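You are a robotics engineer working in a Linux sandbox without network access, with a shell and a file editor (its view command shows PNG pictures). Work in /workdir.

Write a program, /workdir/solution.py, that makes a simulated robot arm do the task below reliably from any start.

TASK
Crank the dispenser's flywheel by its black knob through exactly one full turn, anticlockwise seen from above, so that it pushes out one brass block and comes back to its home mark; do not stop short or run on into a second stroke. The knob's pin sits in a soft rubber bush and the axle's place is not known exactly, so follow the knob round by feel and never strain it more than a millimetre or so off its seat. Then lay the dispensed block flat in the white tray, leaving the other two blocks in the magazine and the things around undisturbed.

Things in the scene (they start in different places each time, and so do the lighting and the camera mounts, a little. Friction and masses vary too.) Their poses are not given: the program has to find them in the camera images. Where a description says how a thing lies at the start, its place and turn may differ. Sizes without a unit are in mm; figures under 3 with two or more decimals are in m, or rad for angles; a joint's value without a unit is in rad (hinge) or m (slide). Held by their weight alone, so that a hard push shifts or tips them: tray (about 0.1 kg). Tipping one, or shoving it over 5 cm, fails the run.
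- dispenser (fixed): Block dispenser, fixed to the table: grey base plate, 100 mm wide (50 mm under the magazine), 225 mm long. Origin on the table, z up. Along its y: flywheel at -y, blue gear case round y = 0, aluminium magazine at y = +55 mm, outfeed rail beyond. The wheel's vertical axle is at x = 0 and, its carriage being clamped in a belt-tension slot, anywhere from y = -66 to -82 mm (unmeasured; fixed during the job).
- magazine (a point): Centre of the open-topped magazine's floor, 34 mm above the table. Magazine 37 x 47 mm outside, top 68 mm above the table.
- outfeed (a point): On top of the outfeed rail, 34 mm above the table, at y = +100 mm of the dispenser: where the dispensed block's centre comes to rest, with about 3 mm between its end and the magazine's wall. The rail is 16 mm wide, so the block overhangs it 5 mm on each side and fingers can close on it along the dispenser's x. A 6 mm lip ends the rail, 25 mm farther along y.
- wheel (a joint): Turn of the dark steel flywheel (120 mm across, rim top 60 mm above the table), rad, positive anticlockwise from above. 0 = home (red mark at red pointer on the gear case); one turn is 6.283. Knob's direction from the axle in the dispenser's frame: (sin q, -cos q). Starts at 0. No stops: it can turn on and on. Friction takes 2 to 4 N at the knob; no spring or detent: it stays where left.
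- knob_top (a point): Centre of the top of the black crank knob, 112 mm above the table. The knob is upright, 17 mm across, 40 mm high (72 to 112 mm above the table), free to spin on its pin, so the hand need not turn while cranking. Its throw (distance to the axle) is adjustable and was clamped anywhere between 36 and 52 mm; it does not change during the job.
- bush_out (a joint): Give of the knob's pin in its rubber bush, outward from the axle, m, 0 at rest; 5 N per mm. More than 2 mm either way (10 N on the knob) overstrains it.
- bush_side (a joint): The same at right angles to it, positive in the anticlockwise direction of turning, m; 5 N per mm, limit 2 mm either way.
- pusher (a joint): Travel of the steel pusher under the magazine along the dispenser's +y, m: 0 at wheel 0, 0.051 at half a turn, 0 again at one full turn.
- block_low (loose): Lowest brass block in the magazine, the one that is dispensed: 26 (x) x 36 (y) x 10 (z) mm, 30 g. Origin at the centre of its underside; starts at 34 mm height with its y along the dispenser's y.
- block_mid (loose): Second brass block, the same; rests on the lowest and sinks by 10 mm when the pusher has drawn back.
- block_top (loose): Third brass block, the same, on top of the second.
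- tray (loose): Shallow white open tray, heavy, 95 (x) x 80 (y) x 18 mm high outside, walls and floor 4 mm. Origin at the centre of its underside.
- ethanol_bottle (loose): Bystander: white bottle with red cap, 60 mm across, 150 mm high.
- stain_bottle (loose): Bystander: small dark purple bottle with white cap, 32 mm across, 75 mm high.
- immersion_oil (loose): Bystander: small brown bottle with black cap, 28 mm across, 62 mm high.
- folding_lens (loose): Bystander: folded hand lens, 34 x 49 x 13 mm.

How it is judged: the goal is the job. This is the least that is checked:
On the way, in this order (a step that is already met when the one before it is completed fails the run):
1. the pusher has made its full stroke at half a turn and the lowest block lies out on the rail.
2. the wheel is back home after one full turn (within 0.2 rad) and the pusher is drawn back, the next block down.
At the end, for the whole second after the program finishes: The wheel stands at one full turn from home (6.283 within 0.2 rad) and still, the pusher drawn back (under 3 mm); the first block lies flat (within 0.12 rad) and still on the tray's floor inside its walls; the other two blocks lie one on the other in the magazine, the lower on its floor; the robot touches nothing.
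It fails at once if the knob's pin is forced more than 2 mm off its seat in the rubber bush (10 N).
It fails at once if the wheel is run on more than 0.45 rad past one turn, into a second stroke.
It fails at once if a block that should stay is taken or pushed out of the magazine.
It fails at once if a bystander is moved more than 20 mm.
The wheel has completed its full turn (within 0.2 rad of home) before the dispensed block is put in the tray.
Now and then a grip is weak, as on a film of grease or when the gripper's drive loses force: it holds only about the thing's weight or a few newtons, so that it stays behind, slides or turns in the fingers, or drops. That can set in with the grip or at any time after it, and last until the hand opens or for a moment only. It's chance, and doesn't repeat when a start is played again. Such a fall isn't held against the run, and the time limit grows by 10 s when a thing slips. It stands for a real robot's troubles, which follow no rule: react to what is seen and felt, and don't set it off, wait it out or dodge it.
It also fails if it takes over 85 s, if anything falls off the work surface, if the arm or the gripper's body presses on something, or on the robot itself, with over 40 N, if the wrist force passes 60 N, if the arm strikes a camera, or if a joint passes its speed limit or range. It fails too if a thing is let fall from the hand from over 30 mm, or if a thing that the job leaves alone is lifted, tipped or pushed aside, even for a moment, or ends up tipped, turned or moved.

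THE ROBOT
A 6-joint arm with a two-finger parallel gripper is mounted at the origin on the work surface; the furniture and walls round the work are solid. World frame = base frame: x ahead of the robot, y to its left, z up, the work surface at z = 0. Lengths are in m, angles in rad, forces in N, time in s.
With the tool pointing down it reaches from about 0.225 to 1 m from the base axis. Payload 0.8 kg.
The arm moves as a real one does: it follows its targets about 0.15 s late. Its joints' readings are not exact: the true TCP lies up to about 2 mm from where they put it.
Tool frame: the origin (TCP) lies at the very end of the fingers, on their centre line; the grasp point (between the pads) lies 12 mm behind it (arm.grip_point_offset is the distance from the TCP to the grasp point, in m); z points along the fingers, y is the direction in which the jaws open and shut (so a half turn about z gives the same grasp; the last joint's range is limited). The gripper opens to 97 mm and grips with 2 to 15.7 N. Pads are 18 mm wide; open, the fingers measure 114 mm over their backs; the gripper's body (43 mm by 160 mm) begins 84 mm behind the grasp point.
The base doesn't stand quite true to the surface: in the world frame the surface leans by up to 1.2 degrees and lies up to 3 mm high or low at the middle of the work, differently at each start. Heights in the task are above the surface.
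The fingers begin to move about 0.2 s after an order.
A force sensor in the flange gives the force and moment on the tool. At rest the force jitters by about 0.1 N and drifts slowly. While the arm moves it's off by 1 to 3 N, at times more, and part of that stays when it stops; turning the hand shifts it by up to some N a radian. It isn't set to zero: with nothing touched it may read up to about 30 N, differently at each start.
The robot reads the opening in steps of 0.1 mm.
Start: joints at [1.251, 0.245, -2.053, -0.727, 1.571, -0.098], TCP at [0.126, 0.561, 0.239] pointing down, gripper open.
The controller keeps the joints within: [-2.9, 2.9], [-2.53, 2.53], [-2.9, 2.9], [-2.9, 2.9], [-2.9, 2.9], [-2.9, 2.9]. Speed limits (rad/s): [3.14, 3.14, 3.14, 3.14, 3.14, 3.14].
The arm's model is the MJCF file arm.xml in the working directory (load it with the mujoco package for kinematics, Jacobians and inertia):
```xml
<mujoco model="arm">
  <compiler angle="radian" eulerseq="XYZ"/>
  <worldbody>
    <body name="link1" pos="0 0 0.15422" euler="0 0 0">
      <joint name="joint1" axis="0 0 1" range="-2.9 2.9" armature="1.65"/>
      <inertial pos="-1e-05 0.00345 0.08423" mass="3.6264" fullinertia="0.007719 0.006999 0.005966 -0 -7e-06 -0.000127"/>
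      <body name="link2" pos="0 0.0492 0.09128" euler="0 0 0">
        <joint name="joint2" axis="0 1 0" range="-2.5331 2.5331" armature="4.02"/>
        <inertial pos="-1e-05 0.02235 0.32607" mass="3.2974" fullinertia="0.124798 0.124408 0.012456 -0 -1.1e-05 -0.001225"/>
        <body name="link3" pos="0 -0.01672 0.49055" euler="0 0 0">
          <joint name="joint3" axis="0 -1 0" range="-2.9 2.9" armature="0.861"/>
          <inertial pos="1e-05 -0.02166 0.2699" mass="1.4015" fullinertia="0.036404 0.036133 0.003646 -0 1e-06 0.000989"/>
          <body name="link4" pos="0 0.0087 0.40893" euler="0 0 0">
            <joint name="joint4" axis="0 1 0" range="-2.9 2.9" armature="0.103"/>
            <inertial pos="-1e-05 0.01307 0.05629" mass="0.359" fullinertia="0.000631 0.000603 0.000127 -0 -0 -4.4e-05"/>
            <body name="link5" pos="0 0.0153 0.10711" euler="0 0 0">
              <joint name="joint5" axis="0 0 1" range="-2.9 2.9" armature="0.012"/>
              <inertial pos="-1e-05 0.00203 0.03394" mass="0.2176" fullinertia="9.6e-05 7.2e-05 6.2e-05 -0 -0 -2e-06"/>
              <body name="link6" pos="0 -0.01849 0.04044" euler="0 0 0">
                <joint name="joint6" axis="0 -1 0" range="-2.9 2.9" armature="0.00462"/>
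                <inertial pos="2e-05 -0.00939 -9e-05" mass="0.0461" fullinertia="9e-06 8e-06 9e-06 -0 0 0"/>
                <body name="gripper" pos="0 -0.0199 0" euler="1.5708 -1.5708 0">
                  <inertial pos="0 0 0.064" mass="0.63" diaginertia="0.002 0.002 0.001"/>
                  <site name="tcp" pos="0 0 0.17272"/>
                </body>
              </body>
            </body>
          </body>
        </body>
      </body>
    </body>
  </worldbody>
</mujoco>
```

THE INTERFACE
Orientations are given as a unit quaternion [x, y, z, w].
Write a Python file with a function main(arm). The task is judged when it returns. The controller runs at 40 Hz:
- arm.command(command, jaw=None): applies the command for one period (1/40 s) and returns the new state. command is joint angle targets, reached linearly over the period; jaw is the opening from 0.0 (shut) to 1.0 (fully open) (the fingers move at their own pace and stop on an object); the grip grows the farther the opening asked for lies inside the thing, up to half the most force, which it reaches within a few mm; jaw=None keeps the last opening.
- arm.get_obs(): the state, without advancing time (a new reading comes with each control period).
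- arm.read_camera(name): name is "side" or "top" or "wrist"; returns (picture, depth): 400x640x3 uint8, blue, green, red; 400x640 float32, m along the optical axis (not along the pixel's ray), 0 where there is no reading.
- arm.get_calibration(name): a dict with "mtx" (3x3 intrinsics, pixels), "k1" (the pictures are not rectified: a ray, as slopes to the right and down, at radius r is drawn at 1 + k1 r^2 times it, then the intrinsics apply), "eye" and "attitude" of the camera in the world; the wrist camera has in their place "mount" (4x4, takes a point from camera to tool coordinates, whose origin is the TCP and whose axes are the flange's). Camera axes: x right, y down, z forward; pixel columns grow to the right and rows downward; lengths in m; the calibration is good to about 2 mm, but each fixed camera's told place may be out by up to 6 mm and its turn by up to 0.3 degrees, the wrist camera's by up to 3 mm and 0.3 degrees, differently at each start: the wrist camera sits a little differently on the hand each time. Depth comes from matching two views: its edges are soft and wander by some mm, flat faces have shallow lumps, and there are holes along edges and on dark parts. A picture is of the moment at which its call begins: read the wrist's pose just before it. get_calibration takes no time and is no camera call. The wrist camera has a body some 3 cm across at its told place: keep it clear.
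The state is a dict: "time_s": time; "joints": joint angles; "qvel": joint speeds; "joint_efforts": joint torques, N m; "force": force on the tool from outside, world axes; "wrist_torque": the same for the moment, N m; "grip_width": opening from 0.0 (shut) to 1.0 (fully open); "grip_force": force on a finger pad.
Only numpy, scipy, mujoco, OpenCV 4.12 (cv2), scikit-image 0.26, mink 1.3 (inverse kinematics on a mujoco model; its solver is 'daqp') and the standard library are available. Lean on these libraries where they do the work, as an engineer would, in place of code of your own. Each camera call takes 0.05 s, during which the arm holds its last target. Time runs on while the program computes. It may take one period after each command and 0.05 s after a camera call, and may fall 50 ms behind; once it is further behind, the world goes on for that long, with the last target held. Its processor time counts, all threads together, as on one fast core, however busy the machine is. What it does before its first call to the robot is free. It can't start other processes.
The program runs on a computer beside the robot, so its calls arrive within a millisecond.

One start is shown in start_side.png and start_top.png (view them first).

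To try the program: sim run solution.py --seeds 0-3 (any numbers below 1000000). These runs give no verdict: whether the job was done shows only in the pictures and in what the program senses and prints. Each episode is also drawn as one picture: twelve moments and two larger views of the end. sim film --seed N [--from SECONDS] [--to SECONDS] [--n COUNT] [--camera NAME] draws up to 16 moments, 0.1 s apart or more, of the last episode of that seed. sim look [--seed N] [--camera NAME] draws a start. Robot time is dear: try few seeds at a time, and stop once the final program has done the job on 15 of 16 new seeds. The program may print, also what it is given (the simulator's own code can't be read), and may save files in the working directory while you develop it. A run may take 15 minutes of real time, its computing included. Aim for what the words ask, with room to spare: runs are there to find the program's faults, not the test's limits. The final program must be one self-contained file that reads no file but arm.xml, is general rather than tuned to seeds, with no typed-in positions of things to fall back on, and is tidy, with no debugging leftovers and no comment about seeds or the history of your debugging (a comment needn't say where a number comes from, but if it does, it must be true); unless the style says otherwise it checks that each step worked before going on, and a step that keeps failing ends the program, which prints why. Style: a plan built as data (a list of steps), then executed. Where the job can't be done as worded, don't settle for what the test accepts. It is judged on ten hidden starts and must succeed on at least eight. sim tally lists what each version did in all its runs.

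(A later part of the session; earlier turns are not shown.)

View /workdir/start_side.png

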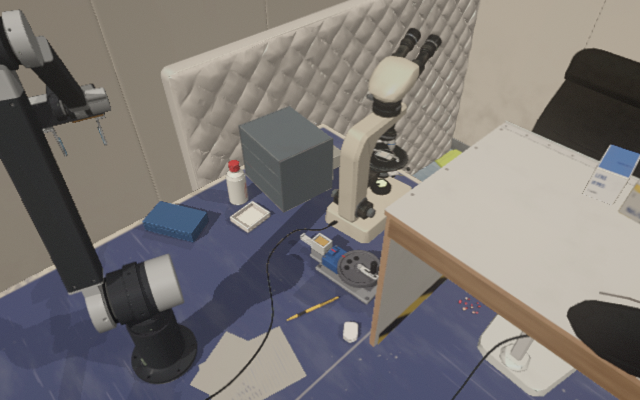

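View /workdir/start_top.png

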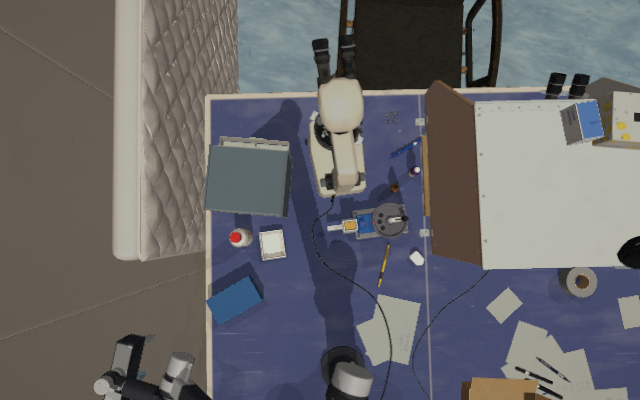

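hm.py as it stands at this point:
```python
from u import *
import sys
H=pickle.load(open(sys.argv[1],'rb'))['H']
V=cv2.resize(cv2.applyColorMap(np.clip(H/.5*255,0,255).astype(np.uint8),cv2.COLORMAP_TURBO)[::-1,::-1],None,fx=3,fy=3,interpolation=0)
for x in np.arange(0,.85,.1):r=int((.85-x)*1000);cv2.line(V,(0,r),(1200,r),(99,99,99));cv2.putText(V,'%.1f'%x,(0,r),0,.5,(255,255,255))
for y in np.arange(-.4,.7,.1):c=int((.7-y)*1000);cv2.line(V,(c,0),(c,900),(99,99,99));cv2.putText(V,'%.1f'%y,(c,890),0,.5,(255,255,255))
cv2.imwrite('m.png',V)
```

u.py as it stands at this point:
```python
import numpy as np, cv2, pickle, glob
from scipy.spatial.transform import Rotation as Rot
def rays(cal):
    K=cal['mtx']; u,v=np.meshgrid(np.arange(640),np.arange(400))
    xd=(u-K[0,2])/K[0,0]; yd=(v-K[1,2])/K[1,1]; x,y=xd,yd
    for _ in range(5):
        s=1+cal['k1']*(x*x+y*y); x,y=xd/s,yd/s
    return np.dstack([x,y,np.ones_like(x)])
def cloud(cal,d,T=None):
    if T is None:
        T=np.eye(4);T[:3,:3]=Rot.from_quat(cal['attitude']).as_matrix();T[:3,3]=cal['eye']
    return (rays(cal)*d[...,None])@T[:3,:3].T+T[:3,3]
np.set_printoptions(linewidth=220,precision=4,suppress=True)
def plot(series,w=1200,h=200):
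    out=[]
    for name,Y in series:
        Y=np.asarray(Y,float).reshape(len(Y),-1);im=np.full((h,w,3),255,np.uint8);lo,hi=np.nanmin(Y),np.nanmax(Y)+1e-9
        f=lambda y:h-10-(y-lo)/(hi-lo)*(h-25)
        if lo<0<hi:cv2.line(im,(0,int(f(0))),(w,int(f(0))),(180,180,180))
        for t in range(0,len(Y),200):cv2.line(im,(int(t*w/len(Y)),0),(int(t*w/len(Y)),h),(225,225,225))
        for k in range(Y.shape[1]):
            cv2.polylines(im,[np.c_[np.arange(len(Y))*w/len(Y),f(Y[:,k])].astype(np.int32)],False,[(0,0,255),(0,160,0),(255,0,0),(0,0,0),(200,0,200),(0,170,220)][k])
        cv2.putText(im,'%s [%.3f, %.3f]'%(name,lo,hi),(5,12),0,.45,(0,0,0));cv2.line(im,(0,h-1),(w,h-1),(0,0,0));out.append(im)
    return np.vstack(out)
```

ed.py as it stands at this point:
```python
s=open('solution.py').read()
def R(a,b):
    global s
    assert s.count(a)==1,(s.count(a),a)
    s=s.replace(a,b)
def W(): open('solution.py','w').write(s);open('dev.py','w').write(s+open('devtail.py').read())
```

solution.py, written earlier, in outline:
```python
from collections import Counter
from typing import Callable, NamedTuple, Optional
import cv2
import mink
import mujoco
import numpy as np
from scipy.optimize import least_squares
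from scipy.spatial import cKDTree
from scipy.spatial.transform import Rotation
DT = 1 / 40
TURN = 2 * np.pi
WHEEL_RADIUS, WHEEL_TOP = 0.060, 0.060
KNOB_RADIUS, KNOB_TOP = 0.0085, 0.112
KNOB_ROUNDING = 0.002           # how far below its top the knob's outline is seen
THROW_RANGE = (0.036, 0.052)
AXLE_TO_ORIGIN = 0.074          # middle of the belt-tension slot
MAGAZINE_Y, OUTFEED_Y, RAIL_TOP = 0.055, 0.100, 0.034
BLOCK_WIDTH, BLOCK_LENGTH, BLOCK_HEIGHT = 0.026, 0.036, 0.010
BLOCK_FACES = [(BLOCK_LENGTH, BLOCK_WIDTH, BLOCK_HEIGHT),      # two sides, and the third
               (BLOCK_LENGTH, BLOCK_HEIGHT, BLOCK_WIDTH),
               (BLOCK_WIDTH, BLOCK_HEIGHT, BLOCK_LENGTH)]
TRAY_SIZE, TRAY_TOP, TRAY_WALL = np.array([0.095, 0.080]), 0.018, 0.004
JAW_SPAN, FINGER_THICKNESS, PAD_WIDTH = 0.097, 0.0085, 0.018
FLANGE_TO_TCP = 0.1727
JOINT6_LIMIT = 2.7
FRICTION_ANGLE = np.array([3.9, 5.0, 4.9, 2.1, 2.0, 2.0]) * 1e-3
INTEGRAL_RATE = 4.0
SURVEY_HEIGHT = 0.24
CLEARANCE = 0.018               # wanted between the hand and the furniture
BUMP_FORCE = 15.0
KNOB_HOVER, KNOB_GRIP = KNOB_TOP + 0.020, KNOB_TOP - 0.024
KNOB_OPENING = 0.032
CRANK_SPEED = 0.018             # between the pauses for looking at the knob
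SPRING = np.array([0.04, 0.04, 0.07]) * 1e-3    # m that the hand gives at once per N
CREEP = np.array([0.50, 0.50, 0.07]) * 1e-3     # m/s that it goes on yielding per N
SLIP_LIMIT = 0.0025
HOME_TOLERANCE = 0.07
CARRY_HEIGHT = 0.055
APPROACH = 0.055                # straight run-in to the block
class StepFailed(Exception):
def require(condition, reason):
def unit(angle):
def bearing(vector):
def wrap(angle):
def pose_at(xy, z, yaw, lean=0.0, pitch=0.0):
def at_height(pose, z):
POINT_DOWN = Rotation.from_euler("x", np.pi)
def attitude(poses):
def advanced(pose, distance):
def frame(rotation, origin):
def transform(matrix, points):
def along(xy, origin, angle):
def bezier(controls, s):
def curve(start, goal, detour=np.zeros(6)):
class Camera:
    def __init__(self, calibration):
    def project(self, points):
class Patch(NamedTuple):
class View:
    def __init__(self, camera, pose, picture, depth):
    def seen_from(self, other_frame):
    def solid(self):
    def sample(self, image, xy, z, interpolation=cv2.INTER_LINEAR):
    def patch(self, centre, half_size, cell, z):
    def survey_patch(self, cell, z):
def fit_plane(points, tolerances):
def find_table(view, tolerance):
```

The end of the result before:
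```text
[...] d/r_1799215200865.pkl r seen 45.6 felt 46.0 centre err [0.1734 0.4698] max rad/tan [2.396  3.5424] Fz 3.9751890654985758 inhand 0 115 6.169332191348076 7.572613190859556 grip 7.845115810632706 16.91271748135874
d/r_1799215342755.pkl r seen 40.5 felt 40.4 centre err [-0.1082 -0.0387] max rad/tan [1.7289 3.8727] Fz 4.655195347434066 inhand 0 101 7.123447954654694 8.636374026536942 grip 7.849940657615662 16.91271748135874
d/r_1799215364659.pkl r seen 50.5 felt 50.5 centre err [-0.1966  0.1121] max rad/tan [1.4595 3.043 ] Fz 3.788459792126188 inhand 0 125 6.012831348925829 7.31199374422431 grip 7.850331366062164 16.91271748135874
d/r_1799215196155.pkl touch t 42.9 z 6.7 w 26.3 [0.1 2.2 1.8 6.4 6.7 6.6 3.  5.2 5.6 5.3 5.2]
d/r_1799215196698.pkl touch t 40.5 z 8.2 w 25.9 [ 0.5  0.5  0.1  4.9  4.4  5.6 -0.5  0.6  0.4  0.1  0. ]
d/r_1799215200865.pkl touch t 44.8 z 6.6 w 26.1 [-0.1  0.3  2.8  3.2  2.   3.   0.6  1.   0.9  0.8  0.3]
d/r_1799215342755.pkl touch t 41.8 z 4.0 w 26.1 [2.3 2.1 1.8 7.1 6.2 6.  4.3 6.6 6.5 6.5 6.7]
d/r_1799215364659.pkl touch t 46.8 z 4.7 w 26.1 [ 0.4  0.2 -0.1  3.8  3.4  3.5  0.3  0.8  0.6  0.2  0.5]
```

```bash
cd /workdir; python hm.py d/r_1799215194124.pkl; python -c "
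from u import *
import solution as S
D=pickle.load(open('d/r_1799215194124.pkl','rb'));o=S.Obstacles();o.close_up=D['H'];o.redraw();print(D['log'][-1][1])
for y in np.arange(-1.8,3.3,.15):print(round(y,2),[round(o.clearance(S.pose_at([.432,.2705],z,y),S.HAND_BODY)*1e3) for z in (.004,.03,.055,.08,.15)])"
```

View /workdir/m.png

```text
[ 0.5126 -0.022   0.0603  1.4062 -0.2     0.    ]
-1.8 [6, 6, 6, 6, 197]
-1.65 [6, 6, 6, 6, 196]
-1.5 [6, 6, 6, 6, 188]
-1.35 [6, 6, 6, 6, 179]
-1.2 [8, 8, 8, 8, 169]
-1.05 [12, 12, 12, 12, 158]
-0.9 [3, 3, 3, 3, 148]
-0.75 [0, 0, 0, 0, 143]
-0.6 [0, 0, 0, 0, 138]
-0.45 [0, 0, 0, 0, 137]
-0.3 [0, 0, 0, 0, 139]
-0.15 [0, 0, 0, 0, 139]
-0.0 [0, 0, 0, 0, 136]
0.15 [0, 0, 0, 0, 139]
0.3 [0, 0, 0, 0, 141]
0.45 [0, 0, 0, 0, 143]
0.6 [0, 0, 0, 0, 146]
0.75 [6, 6, 6, 6, 135]
0.9 [8, 9, 9, 9, 123]
1.05 [0, 4, 9, 9, 120]
1.2 [0, 3, 6, 6, 119]
1.35 [0, 0, 6, 6, 119]
1.5 [0, 0, 7, 7, 117]
1.65 [0, 6, 6, 6, 117]
1.8 [3, 6, 6, 6, 120]
1.95 [8, 8, 8, 8, 126]
2.1 [12, 12, 12, 12, 132]
2.25 [15, 15, 15, 15, 142]
2.4 [6, 8, 15, 24, 143]
2.55 [0, 0, 4, 30, 139]
2.7 [0, 0, 3, 39, 138]
2.85 [0, 0, 3, 52, 139]
3.0 [0, 0, 4, 62, 139]
3.15 [0, 0, 0, 59, 136]
```

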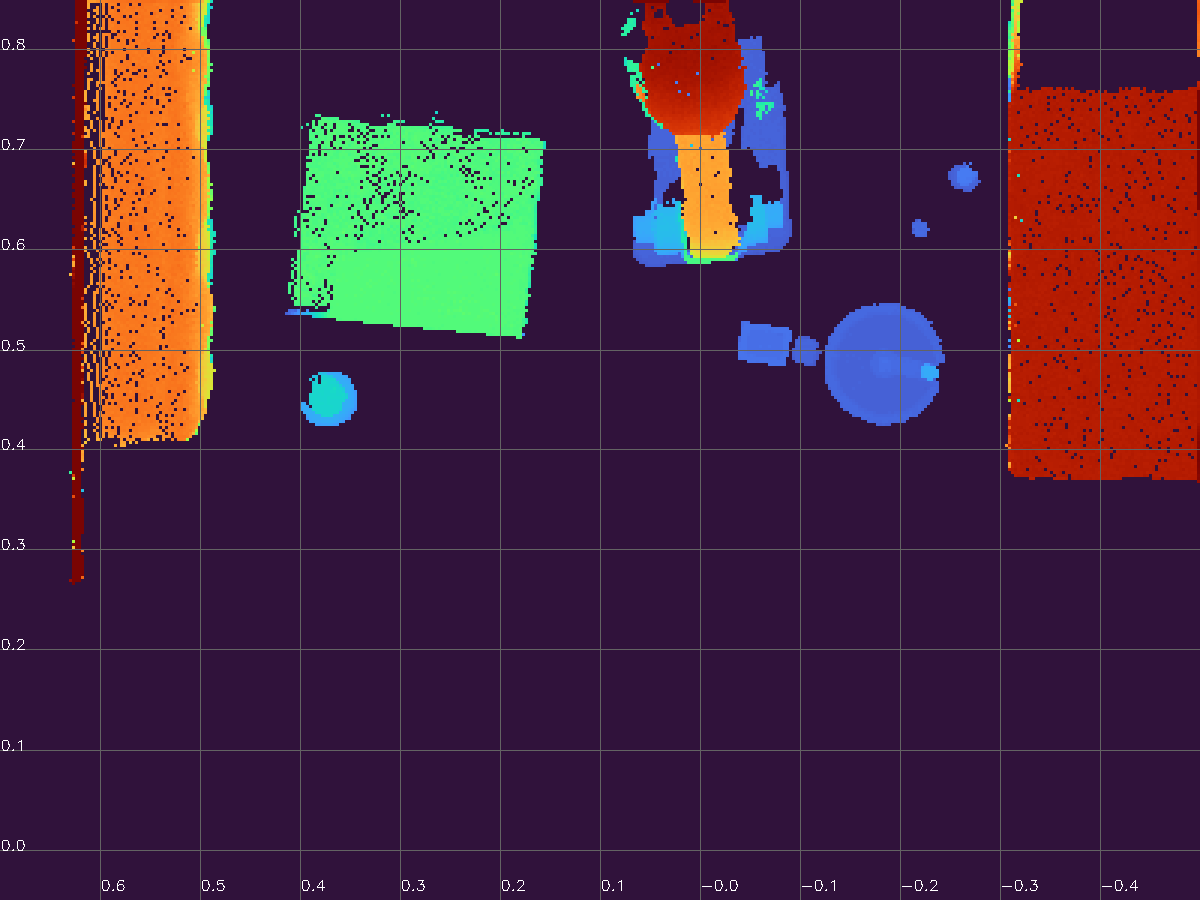

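```bash
cd /workdir; python - <<'E'
from ed import *
import ed
def B(a,b,new):
    i=ed.s.index(a);j=ed.s.index(b,i);ed.s=ed.s[:i]+new+ed.s[j:]
B("def bezier(","# ------------------------------------------------------------------------------ vision",'''def curve(start, goal, detour=np.zeros(6)):
    """Poses along a straight move, or along an arch that sets out and ends along the detour."""
    s = np.linspace(0, 1, 61)[:, None]
    return start + s * s * (3 - 2 * s) * (goal - start) + 4 * s * (1 - s) * detour


''')
B("    def clearance(self","# ------------------------------------------------------------------------------- robot",'''    def gaps(self, poses, part):
        """For each pose, the sideways distance from a part to anything as high as it is."""
        poses = np.atleast_2d(poses)
        points = part @ attitude(poses).transpose(0, 2, 1) + poses[:, None, :3]
        levels = np.clip((points[..., 2] / self.LEVEL).astype(int) - 1, 0, self.LEVELS)
        gaps = np.empty(levels.shape)
        for level in np.unique(levels):
            if level not in self.distance:
                free = (self.height <= level * self.LEVEL).astype(np.uint8)
                self.distance[level] = cv2.distanceTransform(free, cv2.DIST_L2, 5) * self.CELL
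            gaps[levels == level] = self.distance[level][self.cells(points[levels == level, :2])]
        return gaps.min(1)

    def clearance(self, poses, part):
        return self.gaps(poses, part).min()


''')
B("    def follow(","            if np.linalg.norm(self.state",'''    def follow(self, path, speed, watch=None):
        """Move smoothly through the poses at a mean speed, backing off from a bump."""
        steps = np.diff(path, axis=0)
        lengths, turns = np.linalg.norm(steps[:, :3], axis=1), abs(steps[:, 3:]).max(1)
        times = np.r_[0, np.cumsum(np.hypot(lengths / speed, turns / TURN_SPEED) + 1e-6)]
        pose_by_share = CubicSpline(times / times[-1], path)
        count = int(max(times[-1], 2.4 * np.sqrt(lengths.sum()), 0.3) / DT)
        start_force, trail = self.state["force"], []
        for t in np.arange(1, count + 1) / count:
            trail.append(self.pose)
            self.command(pose_by_share(t ** 3 * (10 - 15 * t + 6 * t * t)))
''')
R("from scipy.optimize","from scipy.interpolate import CubicSpline\nfrom scipy.optimize")
R("BUMP_FORCE = 15.0\n","BUMP_FORCE = 15.0\nTURN_SPEED = 0.9\n")
B("    def travel(","    def roomiest",'''    def route(self, start, goal, opening):
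        """The path with the least detour, towards the base or upwards, that keeps the hand clear."""
        tips = np.vstack([fingers(opening), slab((-0.018, 0.018), (-0.01, 0.01), 0)])
        inward = -unit(bearing(start[:2] + goal[:2]))
        routes = []
        for rise in (0, 0.03, 0.06, 0.12, 0.2):
            for pull in (0, 0.025, 0.05, 0.09):
                path = curve(start, goal, pose_at(pull * inward, rise, 0))
                from_ends = np.linalg.norm(path[:, None, :3] - path[[0, -1], :3], axis=2)
                spare, least = np.inf, np.inf
                for part in (HAND_BODY, tips):
                    gaps = self.obstacles.gaps(path, part)
                    # Near a tight end, no more room can be asked for than that end has.
                    wanted = np.minimum((gaps[[0, -1]] - 0.004 + 0.1 * from_ends).min(1), CLEARANCE)
                    spare, least = min(spare, (gaps - wanted).min()), min(least, gaps.min())
                if least > 0.002:
                    if spare >= 0:
                        return path
                    routes.append((spare, path))
        require(routes, "there is no clear way for the hand")
        return max(routes, key=lambda route: route[0])[1]

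    def travel(self, goal, speed=0.25, watch=None):
        robot = self.robot
        robot.follow(self.route(robot.pose, goal, max(robot.width, robot.opening)), speed, watch)

''')
B("    def carry_block(","    def lay_block",'''    def choose_place(self, yaw_now, width):
        """A pose on the tray's floor, as central as the things around the tray allow."""
        # A block picked up on its edge is set down so steeply that it falls flat.
        pitch = -0.65 if self.block.on_edge else 0.0
        load = np.vstack([fingers(width + 0.006),
                          slab((-BLOCK_LENGTH / 2, BLOCK_LENGTH / 2), (-width / 2, width / 2), 0)])
        shifts = [np.zeros(2)] + [r * unit(a) for r in (0.007, 0.014) for a in np.arange(8) * TURN / 8]
        places = [pose_at(self.tray + shift, TRAY_WALL, yaw, 0, pitch) for shift in shifts
                  for yaw in self.yaws_near(self.tray, yaw_now, np.arange(-20, 21) * 0.15)]
        places.sort(key=lambda pose: abs(pose[3] - yaw_now) + 80 * np.linalg.norm(pose[:2] - self.tray))

        def wall_room(pose):
            outline = along((load @ attitude(pose).T + pose[:3])[:, :2], self.tray, self.tray_yaw)
            return 2.5 * (TRAY_SIZE / 2 - TRAY_WALL - abs(outline)).min()

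        return self.roomiest(places, lambda pose: [pose, at_height(pose, 0.09)], wall_room)

    def carry_block(self):
        """Bring the block over the tray, low down so that it has not far to fall if it slips."""
        place = self.choose_place(self.robot.pose[3], self.robot.width)
        self.travel(at_height(place, CARRY_HEIGHT + self.overhang()), 0.12, self.check_grip)

''')
B("        self.tare()\n        pressing","    def look_from_top",'''        self.tare()
        pressing = drift = 0.0
        while self.pose[2] > lowest:
            self.command(at_height(self.pose, self.pose[2] - 0.006 * DT))
            pressing += 0.5 * (self.tip_force()[2] - pressing)
            drift += 0.02 * (pressing - drift)
            if pressing - drift > 2.5 or pressing > 5:
                self.command(at_height(self.pose, self.true_tool()[2, 3] + 0.0007))
                return True
        return False

''')
W()
E
cat > mc.py <<'E'
from u import *
import solution as S,time
D=pickle.load(open('d/r_1799215194124.pkl','rb'));H0=D['H'].copy()
X,Y=np.meshgrid(np.arange(300)*.003-.05,np.arange(400)*.003-.5,indexing='ij')
H0[np.hypot(X-.45,Y-.372)<.04]=0
rng=np.random.default_rng(0);out=[]
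for i in range(150):
    j=S.Job(None);j.tray=rng.uniform([.37,.16],[.445,.33]);j.tray_yaw=rng.uniform(-.6,.6)
    while 1:
        b=j.tray+rng.uniform(.092,.15)*S.unit(rng.uniform(0,6.28))
        if b[0]<.48 and .18<b[1]<.44:break
    H=H0.copy();r=np.hypot(X-b[0],Y-b[1]);H[r<.031]=.125;H[r<.02]=.152
    j.obstacles.close_up=H;j.obstacles.redraw();j.block=S.Block(0,0,0,[.036,.026],0);t=time.process_time()
    st=D['log'][-1][1]
    try:
        p=j.choose_place(st[3],.026);path=j.route(st,S.at_height(p,.055),.026)
        out.append([j.obstacles.clearance([p,S.at_height(p,.055)],S.HAND_BODY),j.obstacles.clearance(path[20:],S.HAND_BODY),path[:,2].max(),np.hypot(*path[:,:2].T).min(),p[3],np.linalg.norm(p[:2]-j.tray),time.process_time()-t])
    except S.StepFailed as e:print(e,j.tray,b)
print(np.percentile(out,[0,5,25,50,75,95,100],axis=0))
E
OMP_NUM_THREADS=1 python mc.py
```

```text
there is no clear way for the hand [0.4178 0.2059] [0.38   0.3233]
there is no clear way for the hand [0.4017 0.1648] [0.3067 0.2502]
there is no clear way for the hand [0.4448 0.3267] [0.3956 0.2067]
there is no clear way for the hand [0.3992 0.183 ] [0.354  0.2968]
there is no clear way for the hand [0.4064 0.3112] [0.3048 0.2624]
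there is no clear way for the hand [0.3941 0.261 ] [0.3188 0.1877]
there is no clear way for the hand [0.3763 0.3015] [0.4517 0.2272]
there is no clear way for the hand [0.3744 0.2171] [0.4742 0.251 ]
there is no clear way for the hand [0.4003 0.1937] [0.3626 0.3136]
there is no clear way for the hand [0.4204 0.1939] [0.3126 0.2488]
there is no clear way for the hand [0.4165 0.3292] [0.422  0.2106]
there is no clear way for the hand [0.4073 0.25  ] [0.4206 0.3691]
there is no clear way for the hand [0.4301 0.317 ] [0.3148 0.3605]
there is no clear way for the hand [0.4398 0.1669] [0.3385 0.2145]
there is no clear way for the hand [0.4425 0.2556] [0.3492 0.1997]
there is no clear way for the hand [0.4116 0.2977] [0.3188 0.3544]
there is no clear way for the hand [0.4314 0.2665] [0.324  0.2299]
there is no clear way for the hand [0.4145 0.3042] [0.456  0.2193]
there is no clear way for the hand [0.4012 0.3011] [0.3819 0.4295]
there is no clear way for the hand [0.4227 0.3204] [0.3196 0.3693]
there is no clear way for the hand [0.4067 0.326 ] [0.3931 0.4351]
there is no clear way for the hand [0.4347 0.3098] [0.3863 0.2221]
there is no clear way for the hand [0.4236 0.1884] [0.4668 0.3063]
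there is no clear way for the hand [0.4095 0.249 ] [0.2751 0.1846]
there is no clear way for the hand [0.3705 0.2914] [0.3171 0.4057]
there is no clear way for the hand [0.3841 0.2743] [0.2834 0.1993]
there is no clear way for the hand [0.4422 0.1723] [0.3037 0.1822]
there is no clear way for the hand [0.4442 0.1911] [0.3067 0.2076]
there is no clear way for the hand [0.431  0.2625] [0.3277 0.3576]
there is no clear way for the hand [0.3944 0.329 ] [0.2883 0.3853]
there is no clear way for the hand [0.4358 0.1748] [0.3678 0.2548]
there is no clear way for the hand [0.4013 0.252 ] [0.2762 0.3169]
there is no clear way for the hand [0.4435 0.3256] [0.3201 0.2671]
there is no clear way for the hand [0.377  0.2265] [0.2693 0.2786]
there is no clear way for the hand [0.4018 0.2597] [0.2808 0.2039]
there is no clear way for the hand [0.4319 0.2505] [0.3436 0.3715]
there is no clear way for the hand [0.3828 0.2266] [0.4223 0.3274]
there is no clear way for the hand [0.4347 0.256 ] [0.3725 0.3728]
there is no clear way for the hand [0.3832 0.2747] [0.2799 0.267 ]
there is no clear way for the hand [0.3718 0.1878] [0.4559 0.3066]
there is no clear way for the hand [0.4142 0.2784] [0.3357 0.3994]
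there is no clear way for the hand [0.3879 0.2997] [0.3834 0.4193]
there is no clear way for the hand [0.3754 0.163 ] [0.2817 0.1923]
there is no clear way for the hand [0.3996 0.1995] [0.3414 0.2769]
there is no clear way for the hand [0.409  0.2325] [0.3007 0.3208]
there is no clear way for the hand [0.405  0.3001] [0.4653 0.4261]
there is no clear way for the hand [0.4261 0.1747] [0.4602 0.2846]
there is no clear way for the hand [0.4403 0.1761] [0.3608 0.2772]
there is no clear way for the hand [0.4096 0.1985] [0.2998 0.2647]
there is no clear way for the hand [0.4161 0.278 ] [0.2826 0.2613]
there is no clear way for the hand [0.4047 0.2088] [0.2763 0.1835]
there is no clear way for the hand [0.4331 0.2427] [0.344  0.3392]
there is no clear way for the hand [0.4132 0.2558] [0.4716 0.3542]
there is no clear way for the hand [0.4358 0.3121] [0.3678 0.2341]
there is no clear way for the hand [0.4292 0.2631] [0.3304 0.2596]
there is no clear way for the hand [0.4312 0.1969] [0.4755 0.3126]
there is no clear way for the hand [0.3751 0.2915] [0.3437 0.4022]
there is no clear way for the hand [0.3908 0.2214] [0.3155 0.3182]
there is no clear way for the hand [0.4178 0.2749] [0.3362 0.1947]
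there is no clear way for the hand [0.4144 0.2179] [0.3201 0.3035]
there is no clear way for the hand [0.4124 0.3276] [0.4617 0.437 ]
there is no clear way for the hand [0.4429 0.3126] [0.3164 0.3007]
there is no clear way for the hand [0.4325 0.2709] [0.2967 0.3252]
there is no clear way for the hand [0.428  0.2452] [0.3305 0.1961]
there is no clear way for the hand [0.3807 0.1623] [0.4424 0.2498]
there is no clear way for the hand [0.3849 0.2335] [0.3277 0.3638]
there is no clear way for the hand [0.4081 0.261 ] [0.3888 0.3597]
there is no clear way for the hand [0.4248 0.2566] [0.3266 0.322 ]
there is no clear way for the hand [0.393  0.1993] [0.4624 0.3254]
there is no clear way for the hand [0.3812 0.1807] [0.4434 0.2868]
there is no clear way for the hand [0.4305 0.1638] [0.4556 0.2806]
there is no clear way for the hand [0.3967 0.1979] [0.2703 0.2705]
there is no clear way for the hand [0.3989 0.2639] [0.2815 0.1912]
there is no clear way for the hand [0.3798 0.1742] [0.2362 0.1994]
there is no clear way for the hand [0.4372 0.2381] [0.347  0.2872]
there is no clear way for the hand [0.3984 0.1802] [0.3065 0.2696]
there is no clear way for the hand [0.4231 0.1993] [0.4031 0.3334]
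there is no clear way for the hand [0.4404 0.1643] [0.3209 0.1917]
there is no clear way for the hand [0.3867 0.2886] [0.4233 0.1888]
there is no clear way for the hand [0.4038 0.3091] [0.4567 0.4363]
there is no clear way for the hand [0.3937 0.224 ] [0.3692 0.3133]
there is no clear way for the hand [0.4001 0.325 ] [0.2644 0.3463]
there is no clear way for the hand [0.3797 0.2222] [0.3506 0.3243]
there is no clear way for the hand [0.4015 0.3236] [0.4365 0.2031]
there is no clear way for the hand [0.3949 0.2018] [0.4657 0.2981]
there is no clear way for the hand [0.3766 0.2853] [0.2332 0.2765]
there is no clear way for the hand [0.3815 0.1984] [0.2664 0.1993]
there is no clear way for the hand [0.3849 0.318 ] [0.2828 0.2467]
there is no clear way for the hand [0.4344 0.2393] [0.4175 0.366 ]
there is no clear way for the hand [0.3989 0.1896] [0.3026 0.2644]
there is no clear way for the hand [0.4293 0.239 ] [0.477  0.3449]
there is no clear way for the hand [0.4287 0.2062] [0.469  0.3292]
there is no clear way for the hand [0.3726 0.3278] [0.4296 0.2467]
there is no clear way for the hand [0.3894 0.202 ] [0.3347 0.308 ]
there is no clear way for the hand [0.4251 0.3037] [0.3959 0.4029]
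there is no clear way for the hand [0.4147 0.2205] [0.4484 0.3422]
there is no clear way for the hand [0.4158 0.1624] [0.3544 0.2431]
there is no clear way for the hand [0.3709 0.3181] [0.2945 0.394 ]
there is no clear way for the hand [0.4406 0.2198] [0.4679 0.3301]
there is no clear way for the hand [0.4007 0.2346] [0.3479 0.3357]
there is no clear way for the hand [0.4128 0.271 ] [0.3488 0.3384]
there is no clear way for the hand [0.3951 0.2289] [0.2836 0.2863]
there is no clear way for the hand [0.3889 0.3   ] [0.4603 0.3761]
there is no clear way for the hand [0.3794 0.3145] [0.3939 0.2131]
there is no clear way for the hand [0.3712 0.2559] [0.2359 0.2737]
there is no clear way for the hand [0.4112 0.2099] [0.3481 0.3309]
there is no clear way for the hand [0.4342 0.16  ] [0.461  0.2632]
there is no clear way for the hand [0.417  0.2445] [0.3066 0.3135]
there is no clear way for the hand [0.4371 0.3062] [0.4106 0.1954]
there is no clear way for the hand [0.4232 0.276 ] [0.2983 0.2636]
there is no clear way for the hand [0.4088 0.3111] [0.268 0.307]
there is no clear way for the hand [0.3764 0.2363] [0.2753 0.2524]
there is no clear way for the hand [0.4137 0.2909] [0.2843 0.2479]
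there is no clear way for the hand [0.383  0.2257] [0.3418 0.3644]
there is no clear way for the hand [0.4022 0.2565] [0.3059 0.1874]
there is no clear way for the hand [0.3721 0.2178] [0.377 0.315]
there is no clear way for the hand [0.4303 0.3028] [0.3027 0.2656]
there is no clear way for the hand [0.403  0.2716] [0.3755 0.3692]
there is no clear way for the hand [0.421  0.2801] [0.3185 0.2333]
there is no clear way for the hand [0.4078 0.2665] [0.3004 0.3425]
there is no clear way for the hand [0.4069 0.2742] [0.4673 0.3885]
there is no clear way for the hand [0.4318 0.2758] [0.4518 0.4027]
there is no clear way for the hand [0.4118 0.2912] [0.3489 0.1987]
there is no clear way for the hand [0.4401 0.2764] [0.3677 0.3834]
there is no clear way for the hand [0.412  0.1637] [0.4703 0.2619]
there is no clear way for the hand [0.3985 0.1622] [0.2874 0.2097]
there is no clear way for the hand [0.4151 0.3045] [0.3258 0.274 ]
there is no clear way for the hand [0.3838 0.1726] [0.4671 0.2291]
there is no clear way for the hand [0.4428 0.2734] [0.3203 0.3429]
there is no clear way for the hand [0.3994 0.183 ] [0.3948 0.2969]
there is no clear way for the hand [0.393  0.2553] [0.4797 0.3108]
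there is no clear way for the hand [0.395  0.2763] [0.2699 0.3132]
there is no clear way for the hand [0.3782 0.2104] [0.3831 0.3311]
there is no clear way for the hand [0.4319 0.2337] [0.44   0.3265]
there is no clear way for the hand [0.4353 0.2195] [0.4585 0.3245]
there is no clear way for the hand [0.4336 0.262 ] [0.3719 0.364 ]
there is no clear way for the hand [0.3956 0.3002] [0.3397 0.4362]
there is no clear way for the hand [0.4267 0.2086] [0.3166 0.2202]
there is no clear way for the hand [0.378  0.2563] [0.4764 0.2962]
there is no clear way for the hand [0.4151 0.1849] [0.3033 0.2694]
there is no clear way for the hand [0.4349 0.2865] [0.3594 0.3806]
there is no clear way for the hand [0.4324 0.2398] [0.3226 0.3213]
there is no clear way for the hand [0.3789 0.299 ] [0.3051 0.2429]
there is no clear way for the hand [0.3773 0.3083] [0.4402 0.3781]
there is no clear way for the hand [0.4325 0.2768] [0.3195 0.2012]
there is no clear way for the hand [0.4104 0.1617] [0.3259 0.252 ]
there is no clear way for the hand [0.4154 0.1628] [0.3833 0.2999]
there is no clear way for the hand [0.4091 0.314 ] [0.4591 0.214 ]
there is no clear way for the hand [0.4039 0.2943] [0.3976 0.395 ]
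there is no clear way for the hand [0.4185 0.2872] [0.3454 0.3662]
Traceback (most recent call last):
  File "/workdir/mc.py", line 19, in <module>
    print(np.percentile(out,[0,5,25,50,75,95,100],axis=0))
          ~~~~~~~~~~~~~^^^^^^^^^^^^^^^^^^^^^^^^^^^^^^^^^^
IndexError: index -1 is out of bounds for axis 0 with size 0
```

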